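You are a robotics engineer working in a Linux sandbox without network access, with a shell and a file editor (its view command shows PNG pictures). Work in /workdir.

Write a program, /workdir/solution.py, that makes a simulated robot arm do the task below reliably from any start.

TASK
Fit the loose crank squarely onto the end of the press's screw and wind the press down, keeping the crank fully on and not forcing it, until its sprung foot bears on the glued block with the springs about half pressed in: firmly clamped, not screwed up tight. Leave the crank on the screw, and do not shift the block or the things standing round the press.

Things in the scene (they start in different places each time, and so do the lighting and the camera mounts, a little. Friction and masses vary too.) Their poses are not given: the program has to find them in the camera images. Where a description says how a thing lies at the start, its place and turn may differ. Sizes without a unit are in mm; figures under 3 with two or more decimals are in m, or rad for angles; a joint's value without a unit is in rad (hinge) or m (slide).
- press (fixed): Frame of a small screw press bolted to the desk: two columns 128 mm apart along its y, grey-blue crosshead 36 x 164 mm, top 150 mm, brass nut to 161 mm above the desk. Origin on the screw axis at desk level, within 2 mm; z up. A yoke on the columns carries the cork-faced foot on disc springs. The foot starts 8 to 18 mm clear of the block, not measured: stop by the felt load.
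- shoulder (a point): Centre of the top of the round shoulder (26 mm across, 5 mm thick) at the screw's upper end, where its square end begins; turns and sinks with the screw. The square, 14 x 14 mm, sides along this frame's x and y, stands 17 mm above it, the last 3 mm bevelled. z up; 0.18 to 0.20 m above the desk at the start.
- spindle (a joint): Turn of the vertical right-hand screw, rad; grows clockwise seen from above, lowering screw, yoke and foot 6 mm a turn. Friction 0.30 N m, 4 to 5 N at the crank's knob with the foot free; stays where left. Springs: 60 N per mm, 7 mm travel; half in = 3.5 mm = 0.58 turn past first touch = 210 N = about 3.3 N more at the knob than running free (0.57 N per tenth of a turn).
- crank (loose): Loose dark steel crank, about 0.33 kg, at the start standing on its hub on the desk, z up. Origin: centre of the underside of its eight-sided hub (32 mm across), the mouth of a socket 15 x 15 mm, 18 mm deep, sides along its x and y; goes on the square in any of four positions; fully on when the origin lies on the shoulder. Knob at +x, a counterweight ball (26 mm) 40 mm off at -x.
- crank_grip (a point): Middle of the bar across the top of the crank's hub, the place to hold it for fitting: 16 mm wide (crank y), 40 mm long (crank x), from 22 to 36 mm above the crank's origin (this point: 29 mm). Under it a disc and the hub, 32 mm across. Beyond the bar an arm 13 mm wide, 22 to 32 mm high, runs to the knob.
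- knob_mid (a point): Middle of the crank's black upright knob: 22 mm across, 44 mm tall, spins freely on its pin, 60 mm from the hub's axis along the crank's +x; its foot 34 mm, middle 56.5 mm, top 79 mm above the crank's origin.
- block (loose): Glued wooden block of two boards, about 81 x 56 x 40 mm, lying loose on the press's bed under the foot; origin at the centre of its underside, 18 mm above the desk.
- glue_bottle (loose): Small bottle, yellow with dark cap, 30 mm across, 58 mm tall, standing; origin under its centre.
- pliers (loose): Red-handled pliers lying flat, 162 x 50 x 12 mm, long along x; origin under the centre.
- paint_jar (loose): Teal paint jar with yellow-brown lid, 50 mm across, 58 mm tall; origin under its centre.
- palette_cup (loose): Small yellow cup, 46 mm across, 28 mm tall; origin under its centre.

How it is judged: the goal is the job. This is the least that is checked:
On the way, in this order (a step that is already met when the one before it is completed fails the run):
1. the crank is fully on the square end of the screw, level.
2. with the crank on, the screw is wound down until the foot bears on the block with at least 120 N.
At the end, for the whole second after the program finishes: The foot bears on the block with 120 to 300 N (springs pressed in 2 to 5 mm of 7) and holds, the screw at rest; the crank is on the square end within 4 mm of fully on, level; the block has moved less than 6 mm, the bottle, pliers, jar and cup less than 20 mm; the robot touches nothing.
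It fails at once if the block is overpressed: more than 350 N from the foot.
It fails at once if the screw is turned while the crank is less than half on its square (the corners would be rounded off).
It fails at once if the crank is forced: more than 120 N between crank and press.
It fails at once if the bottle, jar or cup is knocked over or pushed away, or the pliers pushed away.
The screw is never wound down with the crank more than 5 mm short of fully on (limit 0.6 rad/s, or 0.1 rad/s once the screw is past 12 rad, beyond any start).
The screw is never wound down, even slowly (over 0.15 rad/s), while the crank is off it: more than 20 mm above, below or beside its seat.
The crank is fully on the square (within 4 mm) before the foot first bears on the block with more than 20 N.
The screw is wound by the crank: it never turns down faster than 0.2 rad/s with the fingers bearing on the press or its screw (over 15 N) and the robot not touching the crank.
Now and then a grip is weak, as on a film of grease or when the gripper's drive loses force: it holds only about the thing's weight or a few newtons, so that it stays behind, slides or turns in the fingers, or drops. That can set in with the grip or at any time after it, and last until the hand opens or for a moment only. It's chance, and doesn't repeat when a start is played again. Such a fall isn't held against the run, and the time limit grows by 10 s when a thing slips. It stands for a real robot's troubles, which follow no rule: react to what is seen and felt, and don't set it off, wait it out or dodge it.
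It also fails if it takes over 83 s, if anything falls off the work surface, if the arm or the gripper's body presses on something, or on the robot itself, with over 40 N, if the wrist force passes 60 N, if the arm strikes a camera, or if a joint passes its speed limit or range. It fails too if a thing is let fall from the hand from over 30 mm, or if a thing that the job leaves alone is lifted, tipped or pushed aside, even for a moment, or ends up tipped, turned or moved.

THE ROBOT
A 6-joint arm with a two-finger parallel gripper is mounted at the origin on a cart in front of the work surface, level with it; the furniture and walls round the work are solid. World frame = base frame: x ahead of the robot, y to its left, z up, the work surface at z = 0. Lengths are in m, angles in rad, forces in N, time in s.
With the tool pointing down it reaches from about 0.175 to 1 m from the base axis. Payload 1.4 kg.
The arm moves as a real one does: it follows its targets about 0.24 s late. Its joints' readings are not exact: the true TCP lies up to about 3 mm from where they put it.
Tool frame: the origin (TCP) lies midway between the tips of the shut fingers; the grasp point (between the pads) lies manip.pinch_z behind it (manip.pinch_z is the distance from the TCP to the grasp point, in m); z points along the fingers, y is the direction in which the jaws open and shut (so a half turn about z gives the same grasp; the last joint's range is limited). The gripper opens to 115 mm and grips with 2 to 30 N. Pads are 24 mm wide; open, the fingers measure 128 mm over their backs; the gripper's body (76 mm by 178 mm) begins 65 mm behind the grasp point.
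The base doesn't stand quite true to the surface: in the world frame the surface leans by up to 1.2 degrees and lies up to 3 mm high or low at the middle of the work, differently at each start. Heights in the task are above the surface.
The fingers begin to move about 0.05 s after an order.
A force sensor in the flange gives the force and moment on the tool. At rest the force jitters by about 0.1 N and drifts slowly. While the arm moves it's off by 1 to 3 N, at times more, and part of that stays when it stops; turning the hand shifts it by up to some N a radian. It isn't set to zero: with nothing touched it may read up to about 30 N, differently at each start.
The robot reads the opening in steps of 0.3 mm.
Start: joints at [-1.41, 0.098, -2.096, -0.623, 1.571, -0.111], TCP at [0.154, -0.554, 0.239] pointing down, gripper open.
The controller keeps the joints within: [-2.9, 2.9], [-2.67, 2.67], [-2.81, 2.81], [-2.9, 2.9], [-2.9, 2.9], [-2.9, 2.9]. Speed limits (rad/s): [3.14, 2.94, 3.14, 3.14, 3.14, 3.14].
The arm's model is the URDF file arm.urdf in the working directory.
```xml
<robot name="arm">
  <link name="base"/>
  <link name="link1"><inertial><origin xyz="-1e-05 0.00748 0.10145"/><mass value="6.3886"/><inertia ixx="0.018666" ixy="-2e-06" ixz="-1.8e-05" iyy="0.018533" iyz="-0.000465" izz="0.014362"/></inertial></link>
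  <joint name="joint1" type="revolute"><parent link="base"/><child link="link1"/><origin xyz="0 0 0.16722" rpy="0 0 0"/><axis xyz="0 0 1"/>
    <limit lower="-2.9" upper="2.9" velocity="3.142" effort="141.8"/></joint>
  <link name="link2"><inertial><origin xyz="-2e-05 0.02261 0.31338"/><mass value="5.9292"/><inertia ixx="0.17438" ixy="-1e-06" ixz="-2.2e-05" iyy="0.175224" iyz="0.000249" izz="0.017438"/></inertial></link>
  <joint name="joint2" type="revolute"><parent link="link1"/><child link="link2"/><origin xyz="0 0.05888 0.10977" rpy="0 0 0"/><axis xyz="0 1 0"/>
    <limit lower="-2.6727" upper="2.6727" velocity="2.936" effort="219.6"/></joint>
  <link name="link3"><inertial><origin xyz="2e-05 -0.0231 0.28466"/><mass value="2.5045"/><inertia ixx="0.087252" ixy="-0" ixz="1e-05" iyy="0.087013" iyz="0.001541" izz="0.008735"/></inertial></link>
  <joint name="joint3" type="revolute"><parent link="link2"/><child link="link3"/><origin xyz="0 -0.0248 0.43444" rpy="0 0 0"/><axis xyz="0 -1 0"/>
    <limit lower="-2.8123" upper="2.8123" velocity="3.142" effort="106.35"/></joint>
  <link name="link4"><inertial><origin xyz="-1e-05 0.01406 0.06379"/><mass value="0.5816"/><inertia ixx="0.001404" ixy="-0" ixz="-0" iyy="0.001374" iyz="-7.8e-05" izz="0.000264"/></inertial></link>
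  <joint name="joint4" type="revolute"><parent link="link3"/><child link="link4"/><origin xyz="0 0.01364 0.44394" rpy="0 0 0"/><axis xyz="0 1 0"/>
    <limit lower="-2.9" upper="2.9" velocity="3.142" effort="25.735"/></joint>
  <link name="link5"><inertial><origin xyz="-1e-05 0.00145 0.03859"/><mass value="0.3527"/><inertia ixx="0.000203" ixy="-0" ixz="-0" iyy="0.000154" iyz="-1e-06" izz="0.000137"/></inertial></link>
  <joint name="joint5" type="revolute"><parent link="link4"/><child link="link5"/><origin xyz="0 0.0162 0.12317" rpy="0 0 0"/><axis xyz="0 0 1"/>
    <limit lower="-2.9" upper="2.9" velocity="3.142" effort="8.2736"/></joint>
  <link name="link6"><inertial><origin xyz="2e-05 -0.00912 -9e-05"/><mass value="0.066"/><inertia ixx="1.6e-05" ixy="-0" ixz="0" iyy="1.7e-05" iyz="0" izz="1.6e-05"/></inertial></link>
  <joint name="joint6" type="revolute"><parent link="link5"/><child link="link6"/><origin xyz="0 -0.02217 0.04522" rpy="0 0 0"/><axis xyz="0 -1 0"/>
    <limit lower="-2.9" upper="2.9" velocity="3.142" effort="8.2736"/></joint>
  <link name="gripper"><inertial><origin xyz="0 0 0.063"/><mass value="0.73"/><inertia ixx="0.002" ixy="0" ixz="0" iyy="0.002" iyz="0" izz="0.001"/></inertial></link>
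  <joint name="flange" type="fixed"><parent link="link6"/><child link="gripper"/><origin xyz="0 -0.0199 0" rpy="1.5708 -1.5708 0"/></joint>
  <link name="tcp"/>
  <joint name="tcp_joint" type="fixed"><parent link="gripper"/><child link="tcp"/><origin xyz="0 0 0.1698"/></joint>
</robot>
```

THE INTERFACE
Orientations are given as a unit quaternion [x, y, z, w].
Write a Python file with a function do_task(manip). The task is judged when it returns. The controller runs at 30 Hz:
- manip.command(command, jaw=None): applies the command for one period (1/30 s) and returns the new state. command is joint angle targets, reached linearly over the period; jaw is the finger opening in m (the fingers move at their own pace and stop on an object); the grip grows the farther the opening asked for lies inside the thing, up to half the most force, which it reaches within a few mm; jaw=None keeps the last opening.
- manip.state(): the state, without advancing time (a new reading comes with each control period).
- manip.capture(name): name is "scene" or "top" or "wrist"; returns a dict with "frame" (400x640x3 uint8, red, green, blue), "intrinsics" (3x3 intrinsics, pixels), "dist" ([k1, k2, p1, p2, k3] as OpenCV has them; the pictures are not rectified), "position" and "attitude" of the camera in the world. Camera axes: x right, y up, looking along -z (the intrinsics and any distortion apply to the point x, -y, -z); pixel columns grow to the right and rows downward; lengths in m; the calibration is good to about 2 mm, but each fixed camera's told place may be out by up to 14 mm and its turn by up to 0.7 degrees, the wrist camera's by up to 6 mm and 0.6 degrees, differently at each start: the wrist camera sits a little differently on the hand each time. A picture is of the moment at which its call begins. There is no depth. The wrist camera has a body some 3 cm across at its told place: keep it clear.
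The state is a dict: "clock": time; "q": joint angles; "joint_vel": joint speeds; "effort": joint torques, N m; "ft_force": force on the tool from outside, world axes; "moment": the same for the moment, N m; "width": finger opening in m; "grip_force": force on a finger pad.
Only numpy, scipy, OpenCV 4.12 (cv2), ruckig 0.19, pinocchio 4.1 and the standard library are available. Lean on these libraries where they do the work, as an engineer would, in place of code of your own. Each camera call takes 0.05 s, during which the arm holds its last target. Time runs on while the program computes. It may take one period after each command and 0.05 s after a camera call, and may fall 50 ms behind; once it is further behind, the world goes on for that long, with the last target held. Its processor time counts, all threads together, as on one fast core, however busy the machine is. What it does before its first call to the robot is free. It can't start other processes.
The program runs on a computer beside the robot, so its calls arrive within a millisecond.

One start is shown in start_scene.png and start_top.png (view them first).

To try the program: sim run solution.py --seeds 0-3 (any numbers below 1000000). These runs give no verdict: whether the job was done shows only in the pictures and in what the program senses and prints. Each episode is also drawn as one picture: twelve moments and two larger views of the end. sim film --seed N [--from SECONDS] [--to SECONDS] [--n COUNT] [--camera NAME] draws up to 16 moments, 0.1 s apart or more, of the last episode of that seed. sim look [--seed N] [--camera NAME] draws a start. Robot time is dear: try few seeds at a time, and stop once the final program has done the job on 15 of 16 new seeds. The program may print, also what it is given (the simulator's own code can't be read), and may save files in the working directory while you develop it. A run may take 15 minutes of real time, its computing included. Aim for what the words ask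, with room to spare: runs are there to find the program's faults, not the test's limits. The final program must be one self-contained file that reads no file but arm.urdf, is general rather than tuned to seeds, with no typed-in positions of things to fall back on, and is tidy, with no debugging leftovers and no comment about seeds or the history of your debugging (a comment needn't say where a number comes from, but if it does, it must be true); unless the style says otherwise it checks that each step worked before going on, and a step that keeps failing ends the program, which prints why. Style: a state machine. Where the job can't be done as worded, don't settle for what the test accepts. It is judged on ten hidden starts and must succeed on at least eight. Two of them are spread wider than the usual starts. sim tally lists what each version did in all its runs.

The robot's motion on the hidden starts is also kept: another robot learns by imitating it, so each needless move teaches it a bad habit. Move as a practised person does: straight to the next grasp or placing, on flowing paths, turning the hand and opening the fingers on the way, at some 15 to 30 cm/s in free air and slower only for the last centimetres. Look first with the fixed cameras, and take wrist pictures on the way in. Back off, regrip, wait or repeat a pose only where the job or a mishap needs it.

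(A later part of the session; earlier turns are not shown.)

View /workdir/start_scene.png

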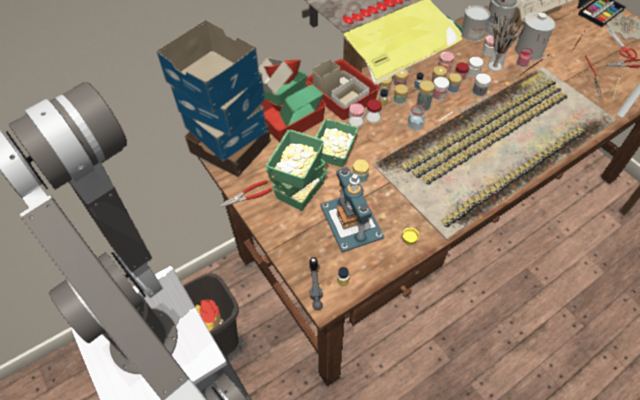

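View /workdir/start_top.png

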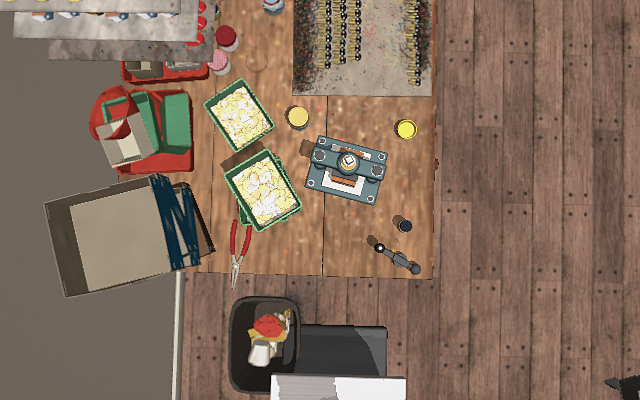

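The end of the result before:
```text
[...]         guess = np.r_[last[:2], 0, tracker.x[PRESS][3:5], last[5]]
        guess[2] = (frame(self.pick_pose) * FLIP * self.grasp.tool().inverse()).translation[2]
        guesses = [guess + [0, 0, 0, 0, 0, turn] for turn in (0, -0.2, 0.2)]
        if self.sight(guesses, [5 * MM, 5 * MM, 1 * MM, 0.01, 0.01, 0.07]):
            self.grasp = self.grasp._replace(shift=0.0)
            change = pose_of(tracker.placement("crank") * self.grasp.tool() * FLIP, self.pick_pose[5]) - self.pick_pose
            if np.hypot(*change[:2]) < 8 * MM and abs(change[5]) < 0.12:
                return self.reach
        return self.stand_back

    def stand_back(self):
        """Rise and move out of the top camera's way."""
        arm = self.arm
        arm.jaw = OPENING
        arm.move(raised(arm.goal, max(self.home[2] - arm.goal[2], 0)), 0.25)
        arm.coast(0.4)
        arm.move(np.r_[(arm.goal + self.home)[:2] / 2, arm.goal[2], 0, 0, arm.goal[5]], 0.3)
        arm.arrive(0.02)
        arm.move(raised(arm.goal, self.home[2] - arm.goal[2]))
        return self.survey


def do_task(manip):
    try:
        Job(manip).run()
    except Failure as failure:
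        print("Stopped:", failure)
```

```bash
cd /workdir; cat dev/an.py; ls -t data/*.pkl | head; ls; sim tally
```

```text
from common import *; import os,sys
os.chdir('/workdir'); exec(open('solution.py').read())
def load(k): return pickle.load(open(glob.glob(f'data/r_*{k}.pkl')[0],'rb'))
def arr(d):
    L=d['log']; A={k:np.array([s[k] for s in L]) for k in ('clock','q','cmd','ft_force','moment','width','grip_force','effort','joint_vel')}
    A['p']=np.array([pose_of(forward(q)*FLIP) for q in A['q']]); A['pc']=np.array([pose_of(forward(q)*FLIP) for q in A['cmd']]); return A
COL=[(0,0,220),(0,150,0),(220,0,0),(0,0,0),(200,0,200),(0,160,200),(150,150,150)]
def plot(x,ys,title='',w=900,h=230,lim=None):
    im=np.full((h,w,3),255,np.uint8); ys=np.atleast_2d(np.array(ys,float)); lo,hi=lim or (np.nanmin(ys),np.nanmax(ys)+1e-9)
    X=lambda v:50+(v-np.min(x))/(np.ptp(x)+1e-9)*(w-60); Y=lambda v:h-20-(v-lo)/(hi-lo)*(h-40)
    def ticks(a,b,n):
        s=10**np.floor(np.log10((b-a)/n)); s*=[k for k in(1,2,5,10) if (b-a)/(s*k)<=n][0]; return np.arange(np.ceil(a/s)*s,b,s)
    for v in ticks(lo,hi,8): cv2.line(im,(50,int(Y(v))),(w,int(Y(v))),(225,)*3); cv2.putText(im,'%g'%round(v,4),(2,int(Y(v))+4),0,.4,(0,0,0))
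    for v in ticks(np.min(x),np.max(x),16): cv2.line(im,(int(X(v)),20),(int(X(v)),h-20),(225,)*3); cv2.putText(im,'%g'%round(v,4),(int(X(v))-8,h-5),0,.4,(0,0,0))
    for y,c in zip(ys,COL):
        ok=np.isfinite(y); cv2.polylines(im,[(np.c_[X(np.array(x)[ok]),np.clip(Y(y[ok]),0,h)]*16).astype(np.int32)],False,c,1,cv2.LINE_AA,4)
    cv2.putText(im,title,(55,14),0,.5,(0,0,0)); return im
def overlay(d,u,z=2,crop=None):
    c=d['pics'][u['pic']]; v=View(c,forward(c['s']['q']),pin.Motion(pin.computeFrameJacobian(MODEL,DATA,c['s']['q'],TCP)@c['s']['joint_vel']),c['s']['width']) if c['name']=='wrist' else View(c)
    T=Tracker(); T.x=np.r_[u['x'],0][:27]; T.held=u['held']
    T.view=v; im=cv2.resize(c['frame'][...,::-1],None,fx=z,fy=z,interpolation=cv2.INTER_CUBIC)
    for th in ('press','screw','crank'):
        e=T.outline(th,T.x)
        if len(e.points):
            off,ok=T.measure(e,2)
            for p,k in zip(e.pixels,ok&(abs(off)<1)): cv2.circle(im,tuple(((p+.5)*z-.5).round().astype(int)),1,(0,255,0) if k else (0,0,255),-1)
    cv2.putText(im,'%.2f'%c['s']['clock'],(int(130*z),25),0,.8,(255,255,255),2); return im
def updates(d):
    for i,u in enumerate(d['upd']):
        x=u['x']; print(i,'%.2f'%d['pics'][u['pic']]['s']['clock'],'%.3f'%u['cpu'],{str(k)[0]:round(float(v),2) for k,v in u['support'].items()},'M',(x[:6]*1e3).round(1),'S',(Tracker().placement('screw',None,x).translation*1e3).round(1),(x[9:11]*1e3).round(1),'sq %.1f+-%.1f'%(np.degrees(x[13]),np.degrees(u['cov'][13,13]**.5)),'C',(x[14:19]*1e3).round(1),'%.1f'%np.degrees(x[19]),'lag',(x[26:]*1e3).round(1))
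def grid(ims,n):
    ims=list(ims)+[ims[0]*0]*(-len(ims)%n); cv2.imwrite('/tmp/m.png',np.vstack([np.hstack(ims[i:i+n]) for i in range(0,len(ims),n)]))
np.set_printoptions(precision=2,suppress=True,linewidth=220)
def windplot(d,t0=None,t1=None):
    A=arr(d); N=dict((b,a) for a,b in d['notes']); t0=t0 or N['wind']; t=A['clock']
    m=(t>t0)&(A['grip_force']>1); i0=np.where(m)[0][0]
    x=[u for u in d['upd'] if d['pics'][u['pic']]['s']['clock']<t0][-1]['x']; T=Tracker(); T.x=x; S=T.placement('screw')
    P=carry(S.inverse(),A['p'][m,:3]); a=np.unwrap(np.arctan2(P[:,1],P[:,0])); tn=(a[0]-a)/TURN
    iz=np.where((t<t0)&(A['grip_force']<.1))[0][-3:]
    F=(A['ft_force'][m]-A['ft_force'][iz].mean(0))@S.rotation; M=(A['moment'][m]-A['moment'][iz].mean(0))@S.rotation
    c,s=np.cos(a),np.sin(a); rot=lambda V:(V[:,0]*c+V[:,1]*s,-V[:,0]*s+V[:,1]*c)
    fr,ft=rot(F); mr,mt=rot(M)
    return np.vstack([plot(tn,[ft,fr,F[:,2]],'Ft Fr Fz'),plot(tn,[mr/.16,-mt/.16,M[:,2]*10],'Mr/.16 -Mt/.16 Mz*10'),plot(tn,[(np.hypot(P[:,0],P[:,1])-.06)*1e3,(P[:,2]+tn*.006-.043)*1e3,A['width'][m]*1e3-22,A['grip_force'][m]-15],'dr dz dwidth dgrip')])
def mkview(c): return View(c,forward(c['s']['q']),pin.Motion(pin.computeFrameJacobian(MODEL,DATA,c['s']['q'],TCP)@c['s']['joint_vel']),c['s']['width']) if c['name']=='wrist' else View(c)
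def fitplot(d,n=0,w=900):
    A=arr(d); t=A['clock']; t0=[a for a,b in d['notes'] if b=='fit'][n]; t1=[a for a,b in d['notes'] if a>t0][0]+.3
    u=[u for u in d['upd'] if d['pics'][u['pic']]['s']['clock']<t0 and 'press' in u['things']][-1]; T=Tracker(); T.x=np.r_[u['x'],0][:27]; T.held=True
    m=(t>t0-.4)&(t<t1); R=np.array([pose_of(T.placement('screw').actInv(T.placement('crank',forward(q)))) for q in A['q'][m]])
    S=T.placement('screw').rotation; F=A['ft_force'][m]; F=(F-F[15:25].mean(0))@S; M=A['moment'][m]; M=M-M[15:25].mean(0)
    return np.vstack([plot(t[m],[R[:,2]*100,R[:,0]*1e3,R[:,1]*1e3,np.degrees(wrap(R[:,5],TURN/4))],'gap cm, x, y, yaw',lim=(-2,4),w=w),plot(t[m],[F[:,2],F[:,0],F[:,1],M[:,2]*20],'Fz Fx Fy Mz*20',w=w)])

def winddata(d):
    A=arr(d); t=A['clock']; t0=[a for a,b in d['notes'] if b=='wind'][0]; m=(t>t0)&(A['grip_force']>8)
    x=[u for u in d['upd'] if d['pics'][u['pic']]['s']['clock']<t0][-1]['x']; S=Tracker().placement('screw',None,np.r_[x,0][:27])
    P=carry(S.inverse(),A['p'][m,:3]); a=np.unwrap(np.arctan2(P[:,1],P[:,0])); tn=(a[0]-a)/TURN
    iz=np.where((t<t0)&(A['width']>.035))[0][-3:]
    F=(A['ft_force'][m]-A['ft_force'][iz].mean(0))@S.rotation; M=(A['moment'][m]-A['moment'][iz].mean(0))@S.rotation
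    c,s=np.cos(a),np.sin(a); ft=-F[:,0]*s+F[:,1]*c; mr=M[:,0]*c+M[:,1]*s
    k=(tn>.05)&(np.gradient(tn)*TURN*30>.3); return tn[k],ft[k],mr[k]/.2,F[k,0]*c[k]+F[k,1]*s[k],F[k,2]
def truth(d):
    tn,ft,mr,fr,fz=winddata(d); k=tn>1.1; x=tn[k]; y=mr[k]-np.interp(x-1,tn,mr); best=[]
    for t0 in np.arange(1.1,x[-1]-.1,.005):
        B=np.c_[np.ones(len(x)),np.maximum(x-t0,0)]; c,r=np.linalg.lstsq(B,y,rcond=None)[:2]; best.append((r[0],t0,c[1]))
    _,t0,sl=min(best); return x,y,t0,sl,tn[-1]
data/r_21986567.pkl
data/r_21980545.pkl
data/r_21977562.pkl
data/r_21974309.pkl
data/r_21949898.pkl
data/r_21949607.pkl
data/r_21948557.pkl
data/r_21947996.pkl
data/r_21947949.pkl
data/r_21943059.pkl
arm.urdf
data
dev
pics
solution.py
start_scene.png
start_top.png
version 1, dev/p0.py: 2 runs, on seeds 0-1; peak wrist force 0 N, highest fall 0 mm, largest shift of a thing to be left alone 0 mm
version 2, dev/p1.py: 3 runs, on seeds 103,106,132; peak wrist force 1 N, highest fall 0 mm, largest shift of a thing to be left alone 0 mm
version 3, dev/run.py: 2 runs, on seeds 104,106; peak wrist force 21 N, highest fall 5 mm, largest shift of a thing to be left alone 0 mm
version 4, dev/run.py: 4 runs, on seeds 106,120,131-132; peak wrist force 22 N, highest fall 0 mm, largest shift of a thing to be left alone 0 mm
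version 5, dev/run.py: 6 runs, on seeds 10-12,121,124,131; peak wrist force 20 N, highest fall 0 mm, largest shift of a thing to be left alone 0 mm
version 6, dev/ia.py: 1 runs, on seeds 12; peak wrist force 14 N, highest fall 0 mm, largest shift of a thing to be left alone 0 mm
version 7, dev/ib.py: 1 runs, on seeds 121; peak wrist force 37 N, highest fall 855 mm, largest shift of a thing to be left alone 0 mm
version 8, dev/ic.py: 1 runs, on seeds 13; peak wrist force 38 N, highest fall 168 mm, largest shift of a thing to be left alone 0 mm
version 9, dev/id.py: 1 runs, on seeds 14; peak wrist force 14 N, highest fall 7 mm, largest shift of a thing to be left alone 0 mm
The program as it stands hasn't run.
```

```bash
cd /workdir/dev; cat > t20.py <<'X'
from an import *
for k in ('21986567','21980545','21977562','21974309'):
    d=load(k); print(k,[(round(a,1),b) for a,b in d['notes']])
X
python3 t20.py
```

```text
21986567 [(0.0, 'calibrate'), (0.0, 'survey'), (0.0, 'Grasp(side=0.0, pitch=np.float64(0.0), shift=np.float64(-0.03)) 0.01678759977221489'), (0.0, 'reach'), (4.9, 'grip'), (5.5, 'lift'), (6.1, 'the crank has shifted in the fingers [ 0.51  0.12  6.47  5.14 16.56  5.64]'), (6.1, 'the crank slips'), (6.1, 'set_down'), (6.2, 'find_crank'), (6.8, 'reach'), (7.7, 'grip'), (7.9, 'lift'), (9.0, 'transfer'), (10.5, 'fit'), (11.8, 'the crank slips'), (11.8, 'find_crank'), (12.4, 'find_knob'), (12.7, 'on screw [   0.14   -0.09    0.42    0.07   -0.55 3114.97]'), (12.7, 'take_knob'), (13.5, 'on screw [   0.19   -0.02    0.5     0.57    0.11 3114.52]'), (14.0, 'wind'), (23.9, 'wound 2.83 turns, 0.57 past first touch: about 206 N on the block'), (23.9, 'leave'), (25.0, 'on screw [   -0.03     0.22     0.83     3.29     2.26 -3059.61]'), (25.0, 'done')]
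21980545 [(0.0, 'calibrate'), (0.0, 'survey'), (0.0, 'Grasp(side=0.0, pitch=np.float64(0.0), shift=np.float64(0.0)) 0.023175198584794998'), (0.0, 'reach'), (4.8, 'grip'), (5.0, 'lift'), (6.1, 'transfer'), (7.1, 'the crank slips'), (7.1, 'set_down'), (7.1, 'find_crank'), (7.8, 'stand_back'), (9.6, 'survey'), (9.6, 'Grasp(side=0.0, pitch=np.float64(0.0), shift=np.float64(0.03)) -0.004000000189989805'), (9.6, 'reach'), (12.6, 'the hand met something on its way down'), (12.6, 'stand_back')]
21977562 [(0.0, 'calibrate'), (0.0, 'survey'), (0.0, 'Grasp(side=3.141592653589793, pitch=np.float64(-0.17453292519943295), shift=np.float64(0.03)) 0.011587600223720074'), (0.0, 'reach'), (4.8, 'grip'), (5.5, 'lift'), (6.3, 'the crank slips'), (6.3, 'set_down'), (6.7, 'find_crank'), (7.3, 'stand_back'), (10.0, 'survey'), (10.0, "the top camera doesn't show the crank standing on its hub"), (10.0, 'survey'), (10.0, 'Grasp(side=0.0, pitch=np.float64(0.0), shift=np.float64(0.0)) 0.03915039449930191'), (10.0, 'reach')]
21974309 [(0.0, 'calibrate'), (0.0, 'survey'), (0.0, 'Grasp(side=0.0, pitch=np.float64(0.0), shift=np.float64(0.0)) 0.04037843059604354'), (0.0, 'reach'), (4.5, 'grip'), (4.8, 'lift'), (4.9, 'the crank slips'), (4.9, 'set_down'), (5.2, 'find_crank'), (5.7, 'reach'), (6.0, 'grip'), (6.3, 'lift'), (7.4, 'transfer'), (9.2, 'fit'), (11.2, 'let_go'), (11.3, 'take_knob'), (12.1, 'on screw [-0.13 -0.11  1.45 -1.36  1.01 13.79]'), (12.6, 'wind'), (14.7, 'the knob slips'), (14.7, 'find_knob'), (15.1, 'on screw [  0.13  -0.11   2.08   4.06  -6.46 -46.96]'), (15.1, 'take_knob'), (15.4, 'on screw [  0.13  -0.11   2.08   4.06  -6.46 -46.96]'), (15.8, 'wind'), (25.2, 'wound 3.27 turns, 0.58 past first touch: about 207 N on the block'), (25.2, 'leave')]
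```

```bash
cd /workdir/dev; cat > t20.py <<'X'
from an import *
d=load('21974309'); updates(d)
U=d['upd']; grid([overlay(d,u,1) for u in U[-8:]],2)
A=arr(d); t=A['clock']; T=Tracker(); T.x=U[-4]['x']; S=T.placement('screw')
for tt in (12.6,14.6,14.7,15.0,15.4,15.8,25.2,25.5,26):
    i=np.searchsorted(t,tt); i=min(i,len(t)-1); P=A['p'][i,:3]-S.translation; print(tt,np.degrees(np.arctan2(P[1],P[0])),np.hypot(*P[:2]),A['width'][i])
X
python3 t20.py | tail -28
```

View /tmp/m.png

```text
52 8.95 0.008 {'s': 0.86} M [-0.4  1.5  6.7 -3.7  3.3 -1.6] S [676.5 -90.2 199. ] [-11.9 -13.2] sq 82.7+-0.9 C [  0.1   0.1 -24.9  -0.4  -2.5] 0.0 lag [0.2]
53 9.17 0.012 {'c': 0.96} M [-0.4  1.5  6.7 -3.7  3.3 -1.6] S [676.5 -90.2 199. ] [-11.9 -13.2] sq 82.7+-0.9 C [  0.2   0.  -24.6  -0.   -2.9] 0.1 lag [0.2]
54 9.17 0.012 {'p': 0.91} M [-0.4  1.5  6.7 -3.5  3.4 -1.8] S [676.5 -90.1 199.2] [-12.  -13.4] sq 82.7+-0.9 C [  0.1   0.1 -24.9  -0.4  -2.5] 0.1 lag [0.1]
55 9.17 0.008 {'s': 0.97} M [-0.4  1.5  6.7 -3.5  3.3 -1.8] S [676.5 -90.1 199.1] [-12.  -13.5] sq 83.2+-0.8 C [  0.1   0.1 -24.9  -0.4  -2.5] 0.1 lag [0.1]
56 9.45 0.008 {'c': 0.94} M [-0.4  1.5  6.7 -3.5  3.3 -1.8] S [676.5 -90.1 199.1] [-12.  -13.5] sq 83.2+-0.8 C [  0.3  -0.  -24.3  -0.   -4.3] 0.0 lag [0.1]
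57 9.73 0.012 {'c': 0.97} M [-0.4  1.5  6.7 -3.5  3.3 -1.8] S [676.5 -90.1 199.1] [-12.  -13.5] sq 83.2+-0.8 C [  0.3   0.  -24.3   0.5  -4.1] 0.1 lag [0.1]
58 11.38 0.016 {'p': 0.89} M [-0.4  1.5  6.7 -3.3  3.4 -2.1] S [676.6 -89.7 199.2] [-12.4 -13.9] sq 83.3+-0.8 C [676.5 -90.1 199.1 -12.  -13.5] 83.2 lag [0.1]
59 11.38 0.008 {'c': 0.89} M [-0.4  1.5  6.7 -3.3  3.3 -2.1] S [676.6 -89.8 199.1] [-12.4 -13.9] sq 83.3+-0.8 C [676.5 -89.9 200.5 -14.5 -15.8] 84.1 lag [0.1]
60 11.67 0.012 {'p': 0.91} M [-0.4  1.5  6.7 -3.3  3.3 -2.2] S [676.6 -89.6 199.1] [-12.5 -14. ] sq 83.3+-0.8 C [676.6 -89.8 200.4 -14.5 -15.8] 84.1 lag [0.1]
61 11.67 0.008 {'c': 0.84} M [-0.4  1.5  6.7 -3.3  3.3 -2.1] S [676.6 -89.6 199.1] [-12.5 -14. ] sq 83.3+-0.8 C [676.6 -89.8 200.5 -14.  -15.9] 84.0 lag [0.1]
62 11.95 0.012 {'p': 0.88} M [-0.4  1.5  6.7 -3.3  3.3 -2.2] S [676.5 -89.6 199.1] [-12.4 -14.4] sq 83.3+-0.8 C [676.5 -89.8 200.5 -14.  -15.9] 84.1 lag [0.1]
63 11.95 0.008 {'c': 0.81} M [-0.4  1.5  6.7 -3.3  3.3 -2.2] S [676.5 -89.6 199.1] [-12.4 -14.5] sq 83.3+-0.8 C [676.6 -89.8 200.6 -13.6 -15.7] 84.1 lag [0.1]
64 15.07 0.012 {'p': 0.89} M [-0.5  1.5  6.7 -3.2  3.4 -2.4] S [676.6 -89.7 195.8] [-12.5 -14.8] sq -116.6+-0.8 C [676.5 -89.7 195.8 -12.4 -14.5] -115.8 lag [0.1]
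65 15.07 0.008 {'c': 0.81} M [-0.5  1.5  6.7 -3.1  3.4 -2.4] S [676.6 -89.7 195.8] [-12.5 -14.8] sq -116.6+-0.8 C [676.4 -89.7 197.8 -20.  -15.5] -119.3 lag [0.1]
66 15.07 0.008 {'c': 0.0} M [-0.5  1.5  6.7 -3.2  3.4 -2.4] S [676.6 -89.7 195.8] [-12.5 -14.8] sq -116.6+-0.8 C [676.5 -89.7 195.8 -12.4 -14.5] -107.2 lag [0.1]
67 15.07 0.008 {'c': 0.0} M [-0.5  1.5  6.7 -3.2  3.4 -2.4] S [676.6 -89.7 195.8] [-12.5 -14.8] sq -116.6+-0.8 C [676.5 -89.7 195.8 -12.4 -14.5] -98.6 lag [0.1]
68 15.07 0.008 {'c': 0.0} M [-0.5  1.5  6.7 -3.2  3.4 -2.4] S [676.6 -89.7 195.8] [-12.5 -14.8] sq -116.6+-0.8 C [676.5 -89.7 195.8 -12.4 -14.5] -87.1 lag [0.1]
69 26.35 0.012 {'p': 0.75} M [-0.5  1.5  6.7 -3.2  3.6 -2.6] S [676.8 -89.7 179.6] [-12.9 -15.3] sq -1088.8+-0.8 C [676.8 -89.9 179.6 -12.5 -14.8] -1091.5 lag [0.1]
70 26.35 0.008 {'c': 0.0} M [-0.5  1.5  6.7 -3.2  3.6 -2.6] S [676.8 -89.7 179.6] [-12.9 -15.3] sq -1088.8+-0.8 C [676.8 -89.9 179.6 -12.5 -14.8] -1091.5 lag [0.1]
12.6 84.83469848695073 0.05969327085988742 0.022673
14.6 -101.83379582180781 0.06048241449750965 0.021525
14.7 -113.1535481359274 0.06071194960178348 0.021525
15.0 -121.52136516047145 0.060967952034638964 0.039319
15.4 -117.57978935609668 0.06100786843977515 0.039893
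15.8 -120.03004457993953 0.060009769499555964 0.021525
25.2 -9.118992472183516 0.05879956183906185 0.021525
25.5 -12.2590400575349 0.05875816750959954 0.039319
26 -11.937109736029328 0.059925713892853755 0.039893
```

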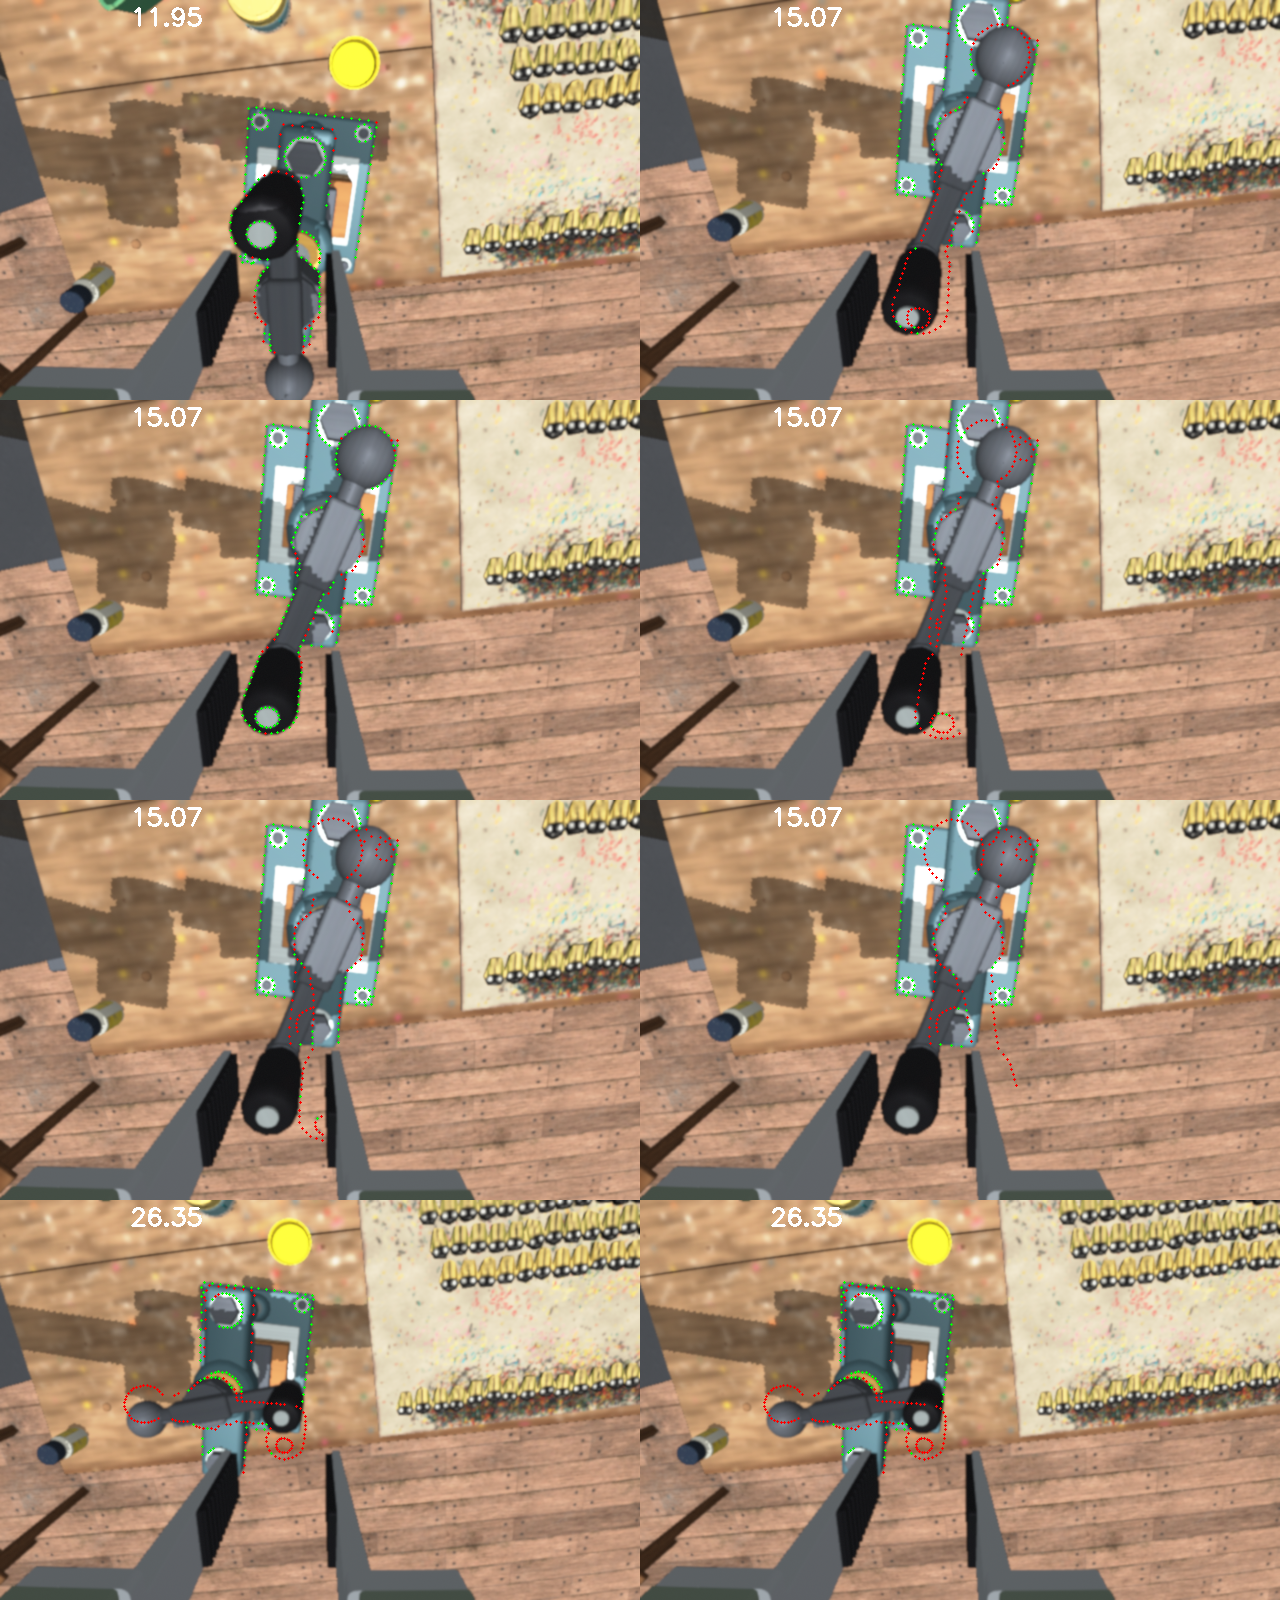

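```bash
cd /workdir/dev; cat > t20.py <<'X'
from an import *
d=load('21974309')
A=arr(d); t=A['clock']; m=(t>15.6)&(t<25.8)
T=Tracker(); T.x=d['upd'][-4]['x']; S=T.placement('screw')
iz=np.where((t<12.5)&(A['width']>.035))[0][-3:]
F=A['ft_force'][m]-A['ft_force'][iz].mean(0); M=A['moment'][m]-A['moment'][iz].mean(0)
R=np.array([forward(q).rotation for q in A['q'][m]]); Ft=np.einsum('ni,nij->nj',F,R); Mt=np.einsum('ni,nij->nj',M,R)
P=A['p'][m,:3]-S.translation; a=np.unwrap(np.arctan2(P[:,1],P[:,0])); c,s=np.cos(a),np.sin(a)
im=np.vstack([plot(t[m],Ft.T,'F tool xyz'),plot(t[m],[Mt[:,0],Mt[:,1],Mt[:,2]*10],'M tool x y 10z'),plot(t[m],[-F[:,0]*s+F[:,1]*c,F[:,0]*c+F[:,1]*s,(M[:,0]*c+M[:,1]*s)/.204],'ft fr mr'),plot(t[m],[A['grip_force'][m],A['width'][m]*1e3],'grip'),plot(t[m],((A['pc']-A['p'])[m,:3]*1e3).T,'lag')])
cv2.imwrite('/tmp/m.png',im)
X
python3 t20.py | tail -28
```

View /tmp/m.png

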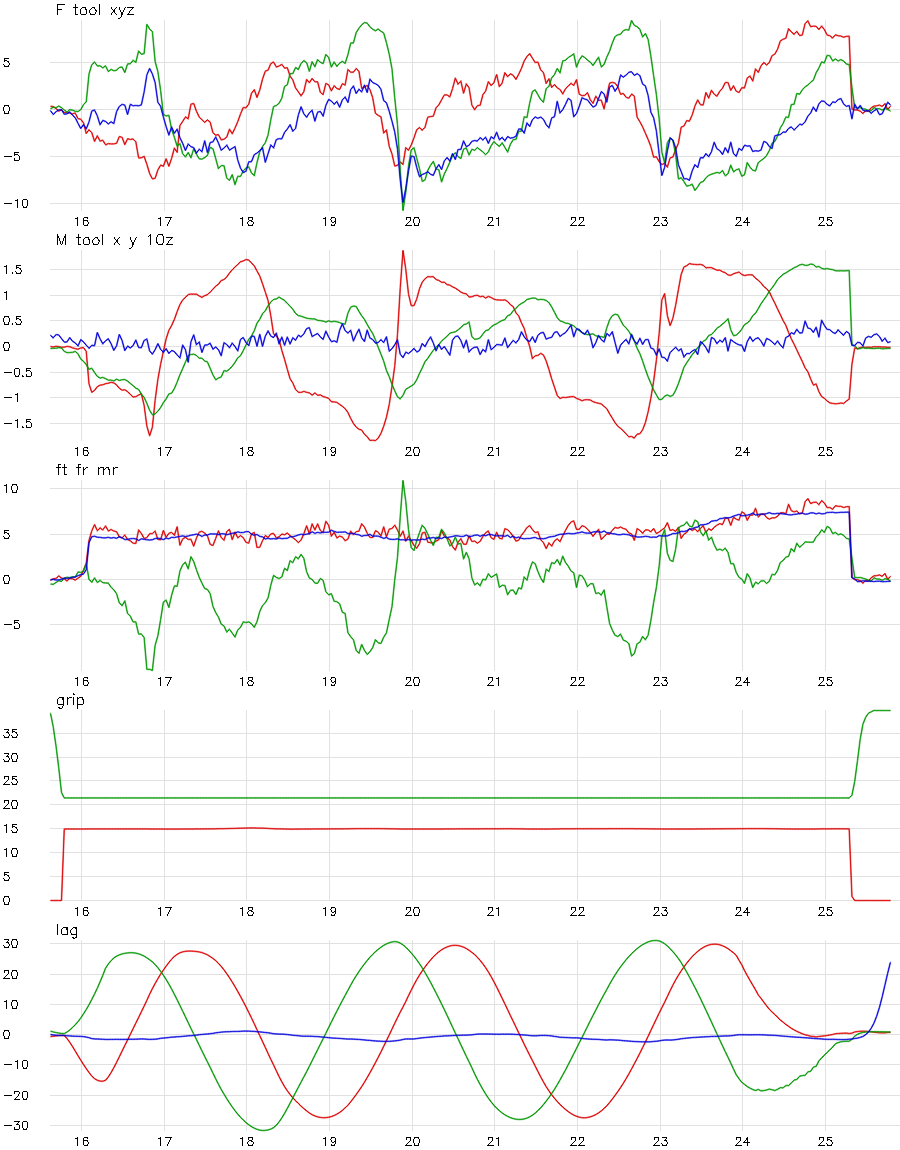

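```bash
cd /workdir/dev; cat > t21.py <<'X'
from an import *
for f in sorted(glob.glob('data/r_*.pkl'))[-14:]:
    d=pickle.load(open(f,'rb')); N=d['notes']
    if not any(b=='leave' for a,b in N): continue
    A=arr(d); t=A['clock']; tw=[a for a,b in N if b=='wind'][-1]; tl=[a for a,b in N if b=='leave'][0]
    c=d['pics'][-1]; u=d['upd'][-1]; T=Tracker(); T.x=np.r_[u['x'],0][:27].copy(); T.cov=np.eye(27)*1e-8; T.show(mkview(c))
    g=T.x[CRANK].copy(); s=T.fit_best('crank',CRANK,[g+[0,0,0,0,0,k] for k in (-.15,0,.15,.3)],[.7e-3,.7e-3,2.5e-3,.02,.02,.06])
    K=carry(T.placement('crank'),np.array([.06,0,.043])); i=np.searchsorted(t,tl)
    tool=forward(A['q'][i]); iz=np.where((t<tw)&(A['width']>.035))[0][-3:]
    F=(A['ft_force'][i]-A['ft_force'][iz].mean(0))@tool.rotation
    print(f,round(s,2),'knob in tool',carry(tool.inverse(),K)*1e3,'F',F, [b for a,b in N if 'wound' in b])
X
python3 t21.py
```

```text
data/r_21918538.pkl 0.84 knob in tool [-13.45   0.33   1.74] F [-8.27 -4.7  -1.04] ['wound 2.26 turns, 0.57 past first touch: about 207 N on the block']
data/r_21920615.pkl 0.81 knob in tool [2.28 4.36 0.11] F [ 0.24  7.73 -5.32] ['wound 2.46 turns, 0.57 past first touch: about 207 N on the block']
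data/r_21921090.pkl 0.88 knob in tool [-3.22  4.22 -1.72] F [-5.92  5.92 -4.99] ['wound 3.11 turns, 0.57 past first touch: about 206 N on the block']
data/r_21921294.pkl 0.76 knob in tool [ 0.09 -4.77 -2.16] F [ 0.7  -8.12 -2.9 ] ['wound 3.00 turns, 0.57 past first touch: about 206 N on the block']
data/r_21947949.pkl 0.82 knob in tool [-3.26 -4.36  0.33] F [-2.06 -9.26  0.01] ['wound 2.89 turns, 0.57 past first touch: about 207 N on the block']
data/r_21947996.pkl 0.88 knob in tool [ 4.83  3.18 -0.21] F [ 5.52  7.02 -5.39] ['wound 2.84 turns, 0.57 past first touch: about 206 N on the block']
data/r_21949607.pkl 0.83 knob in tool [-1.76 -5.02 -0.96] F [-1.19 -7.87 -3.08] ['wound 2.96 turns, 0.57 past first touch: about 206 N on the block']
data/r_21949898.pkl 0.91 knob in tool [-6.93 -2.76  0.63] F [-4.14 -8.23 -0.5 ] ['wound 2.33 turns, 0.57 past first touch: about 205 N on the block']
data/r_21974309.pkl 0.88 knob in tool [13.78 -0.51  3.37] F [7.54 4.62 0.57] ['wound 3.27 turns, 0.58 past first touch: about 207 N on the block']
data/r_21986567.pkl 0.89 knob in tool [-4.18 -2.7  -0.44] F [-4.45 -8.06 -0.68] ['wound 2.83 turns, 0.57 past first touch: about 206 N on the block']
```

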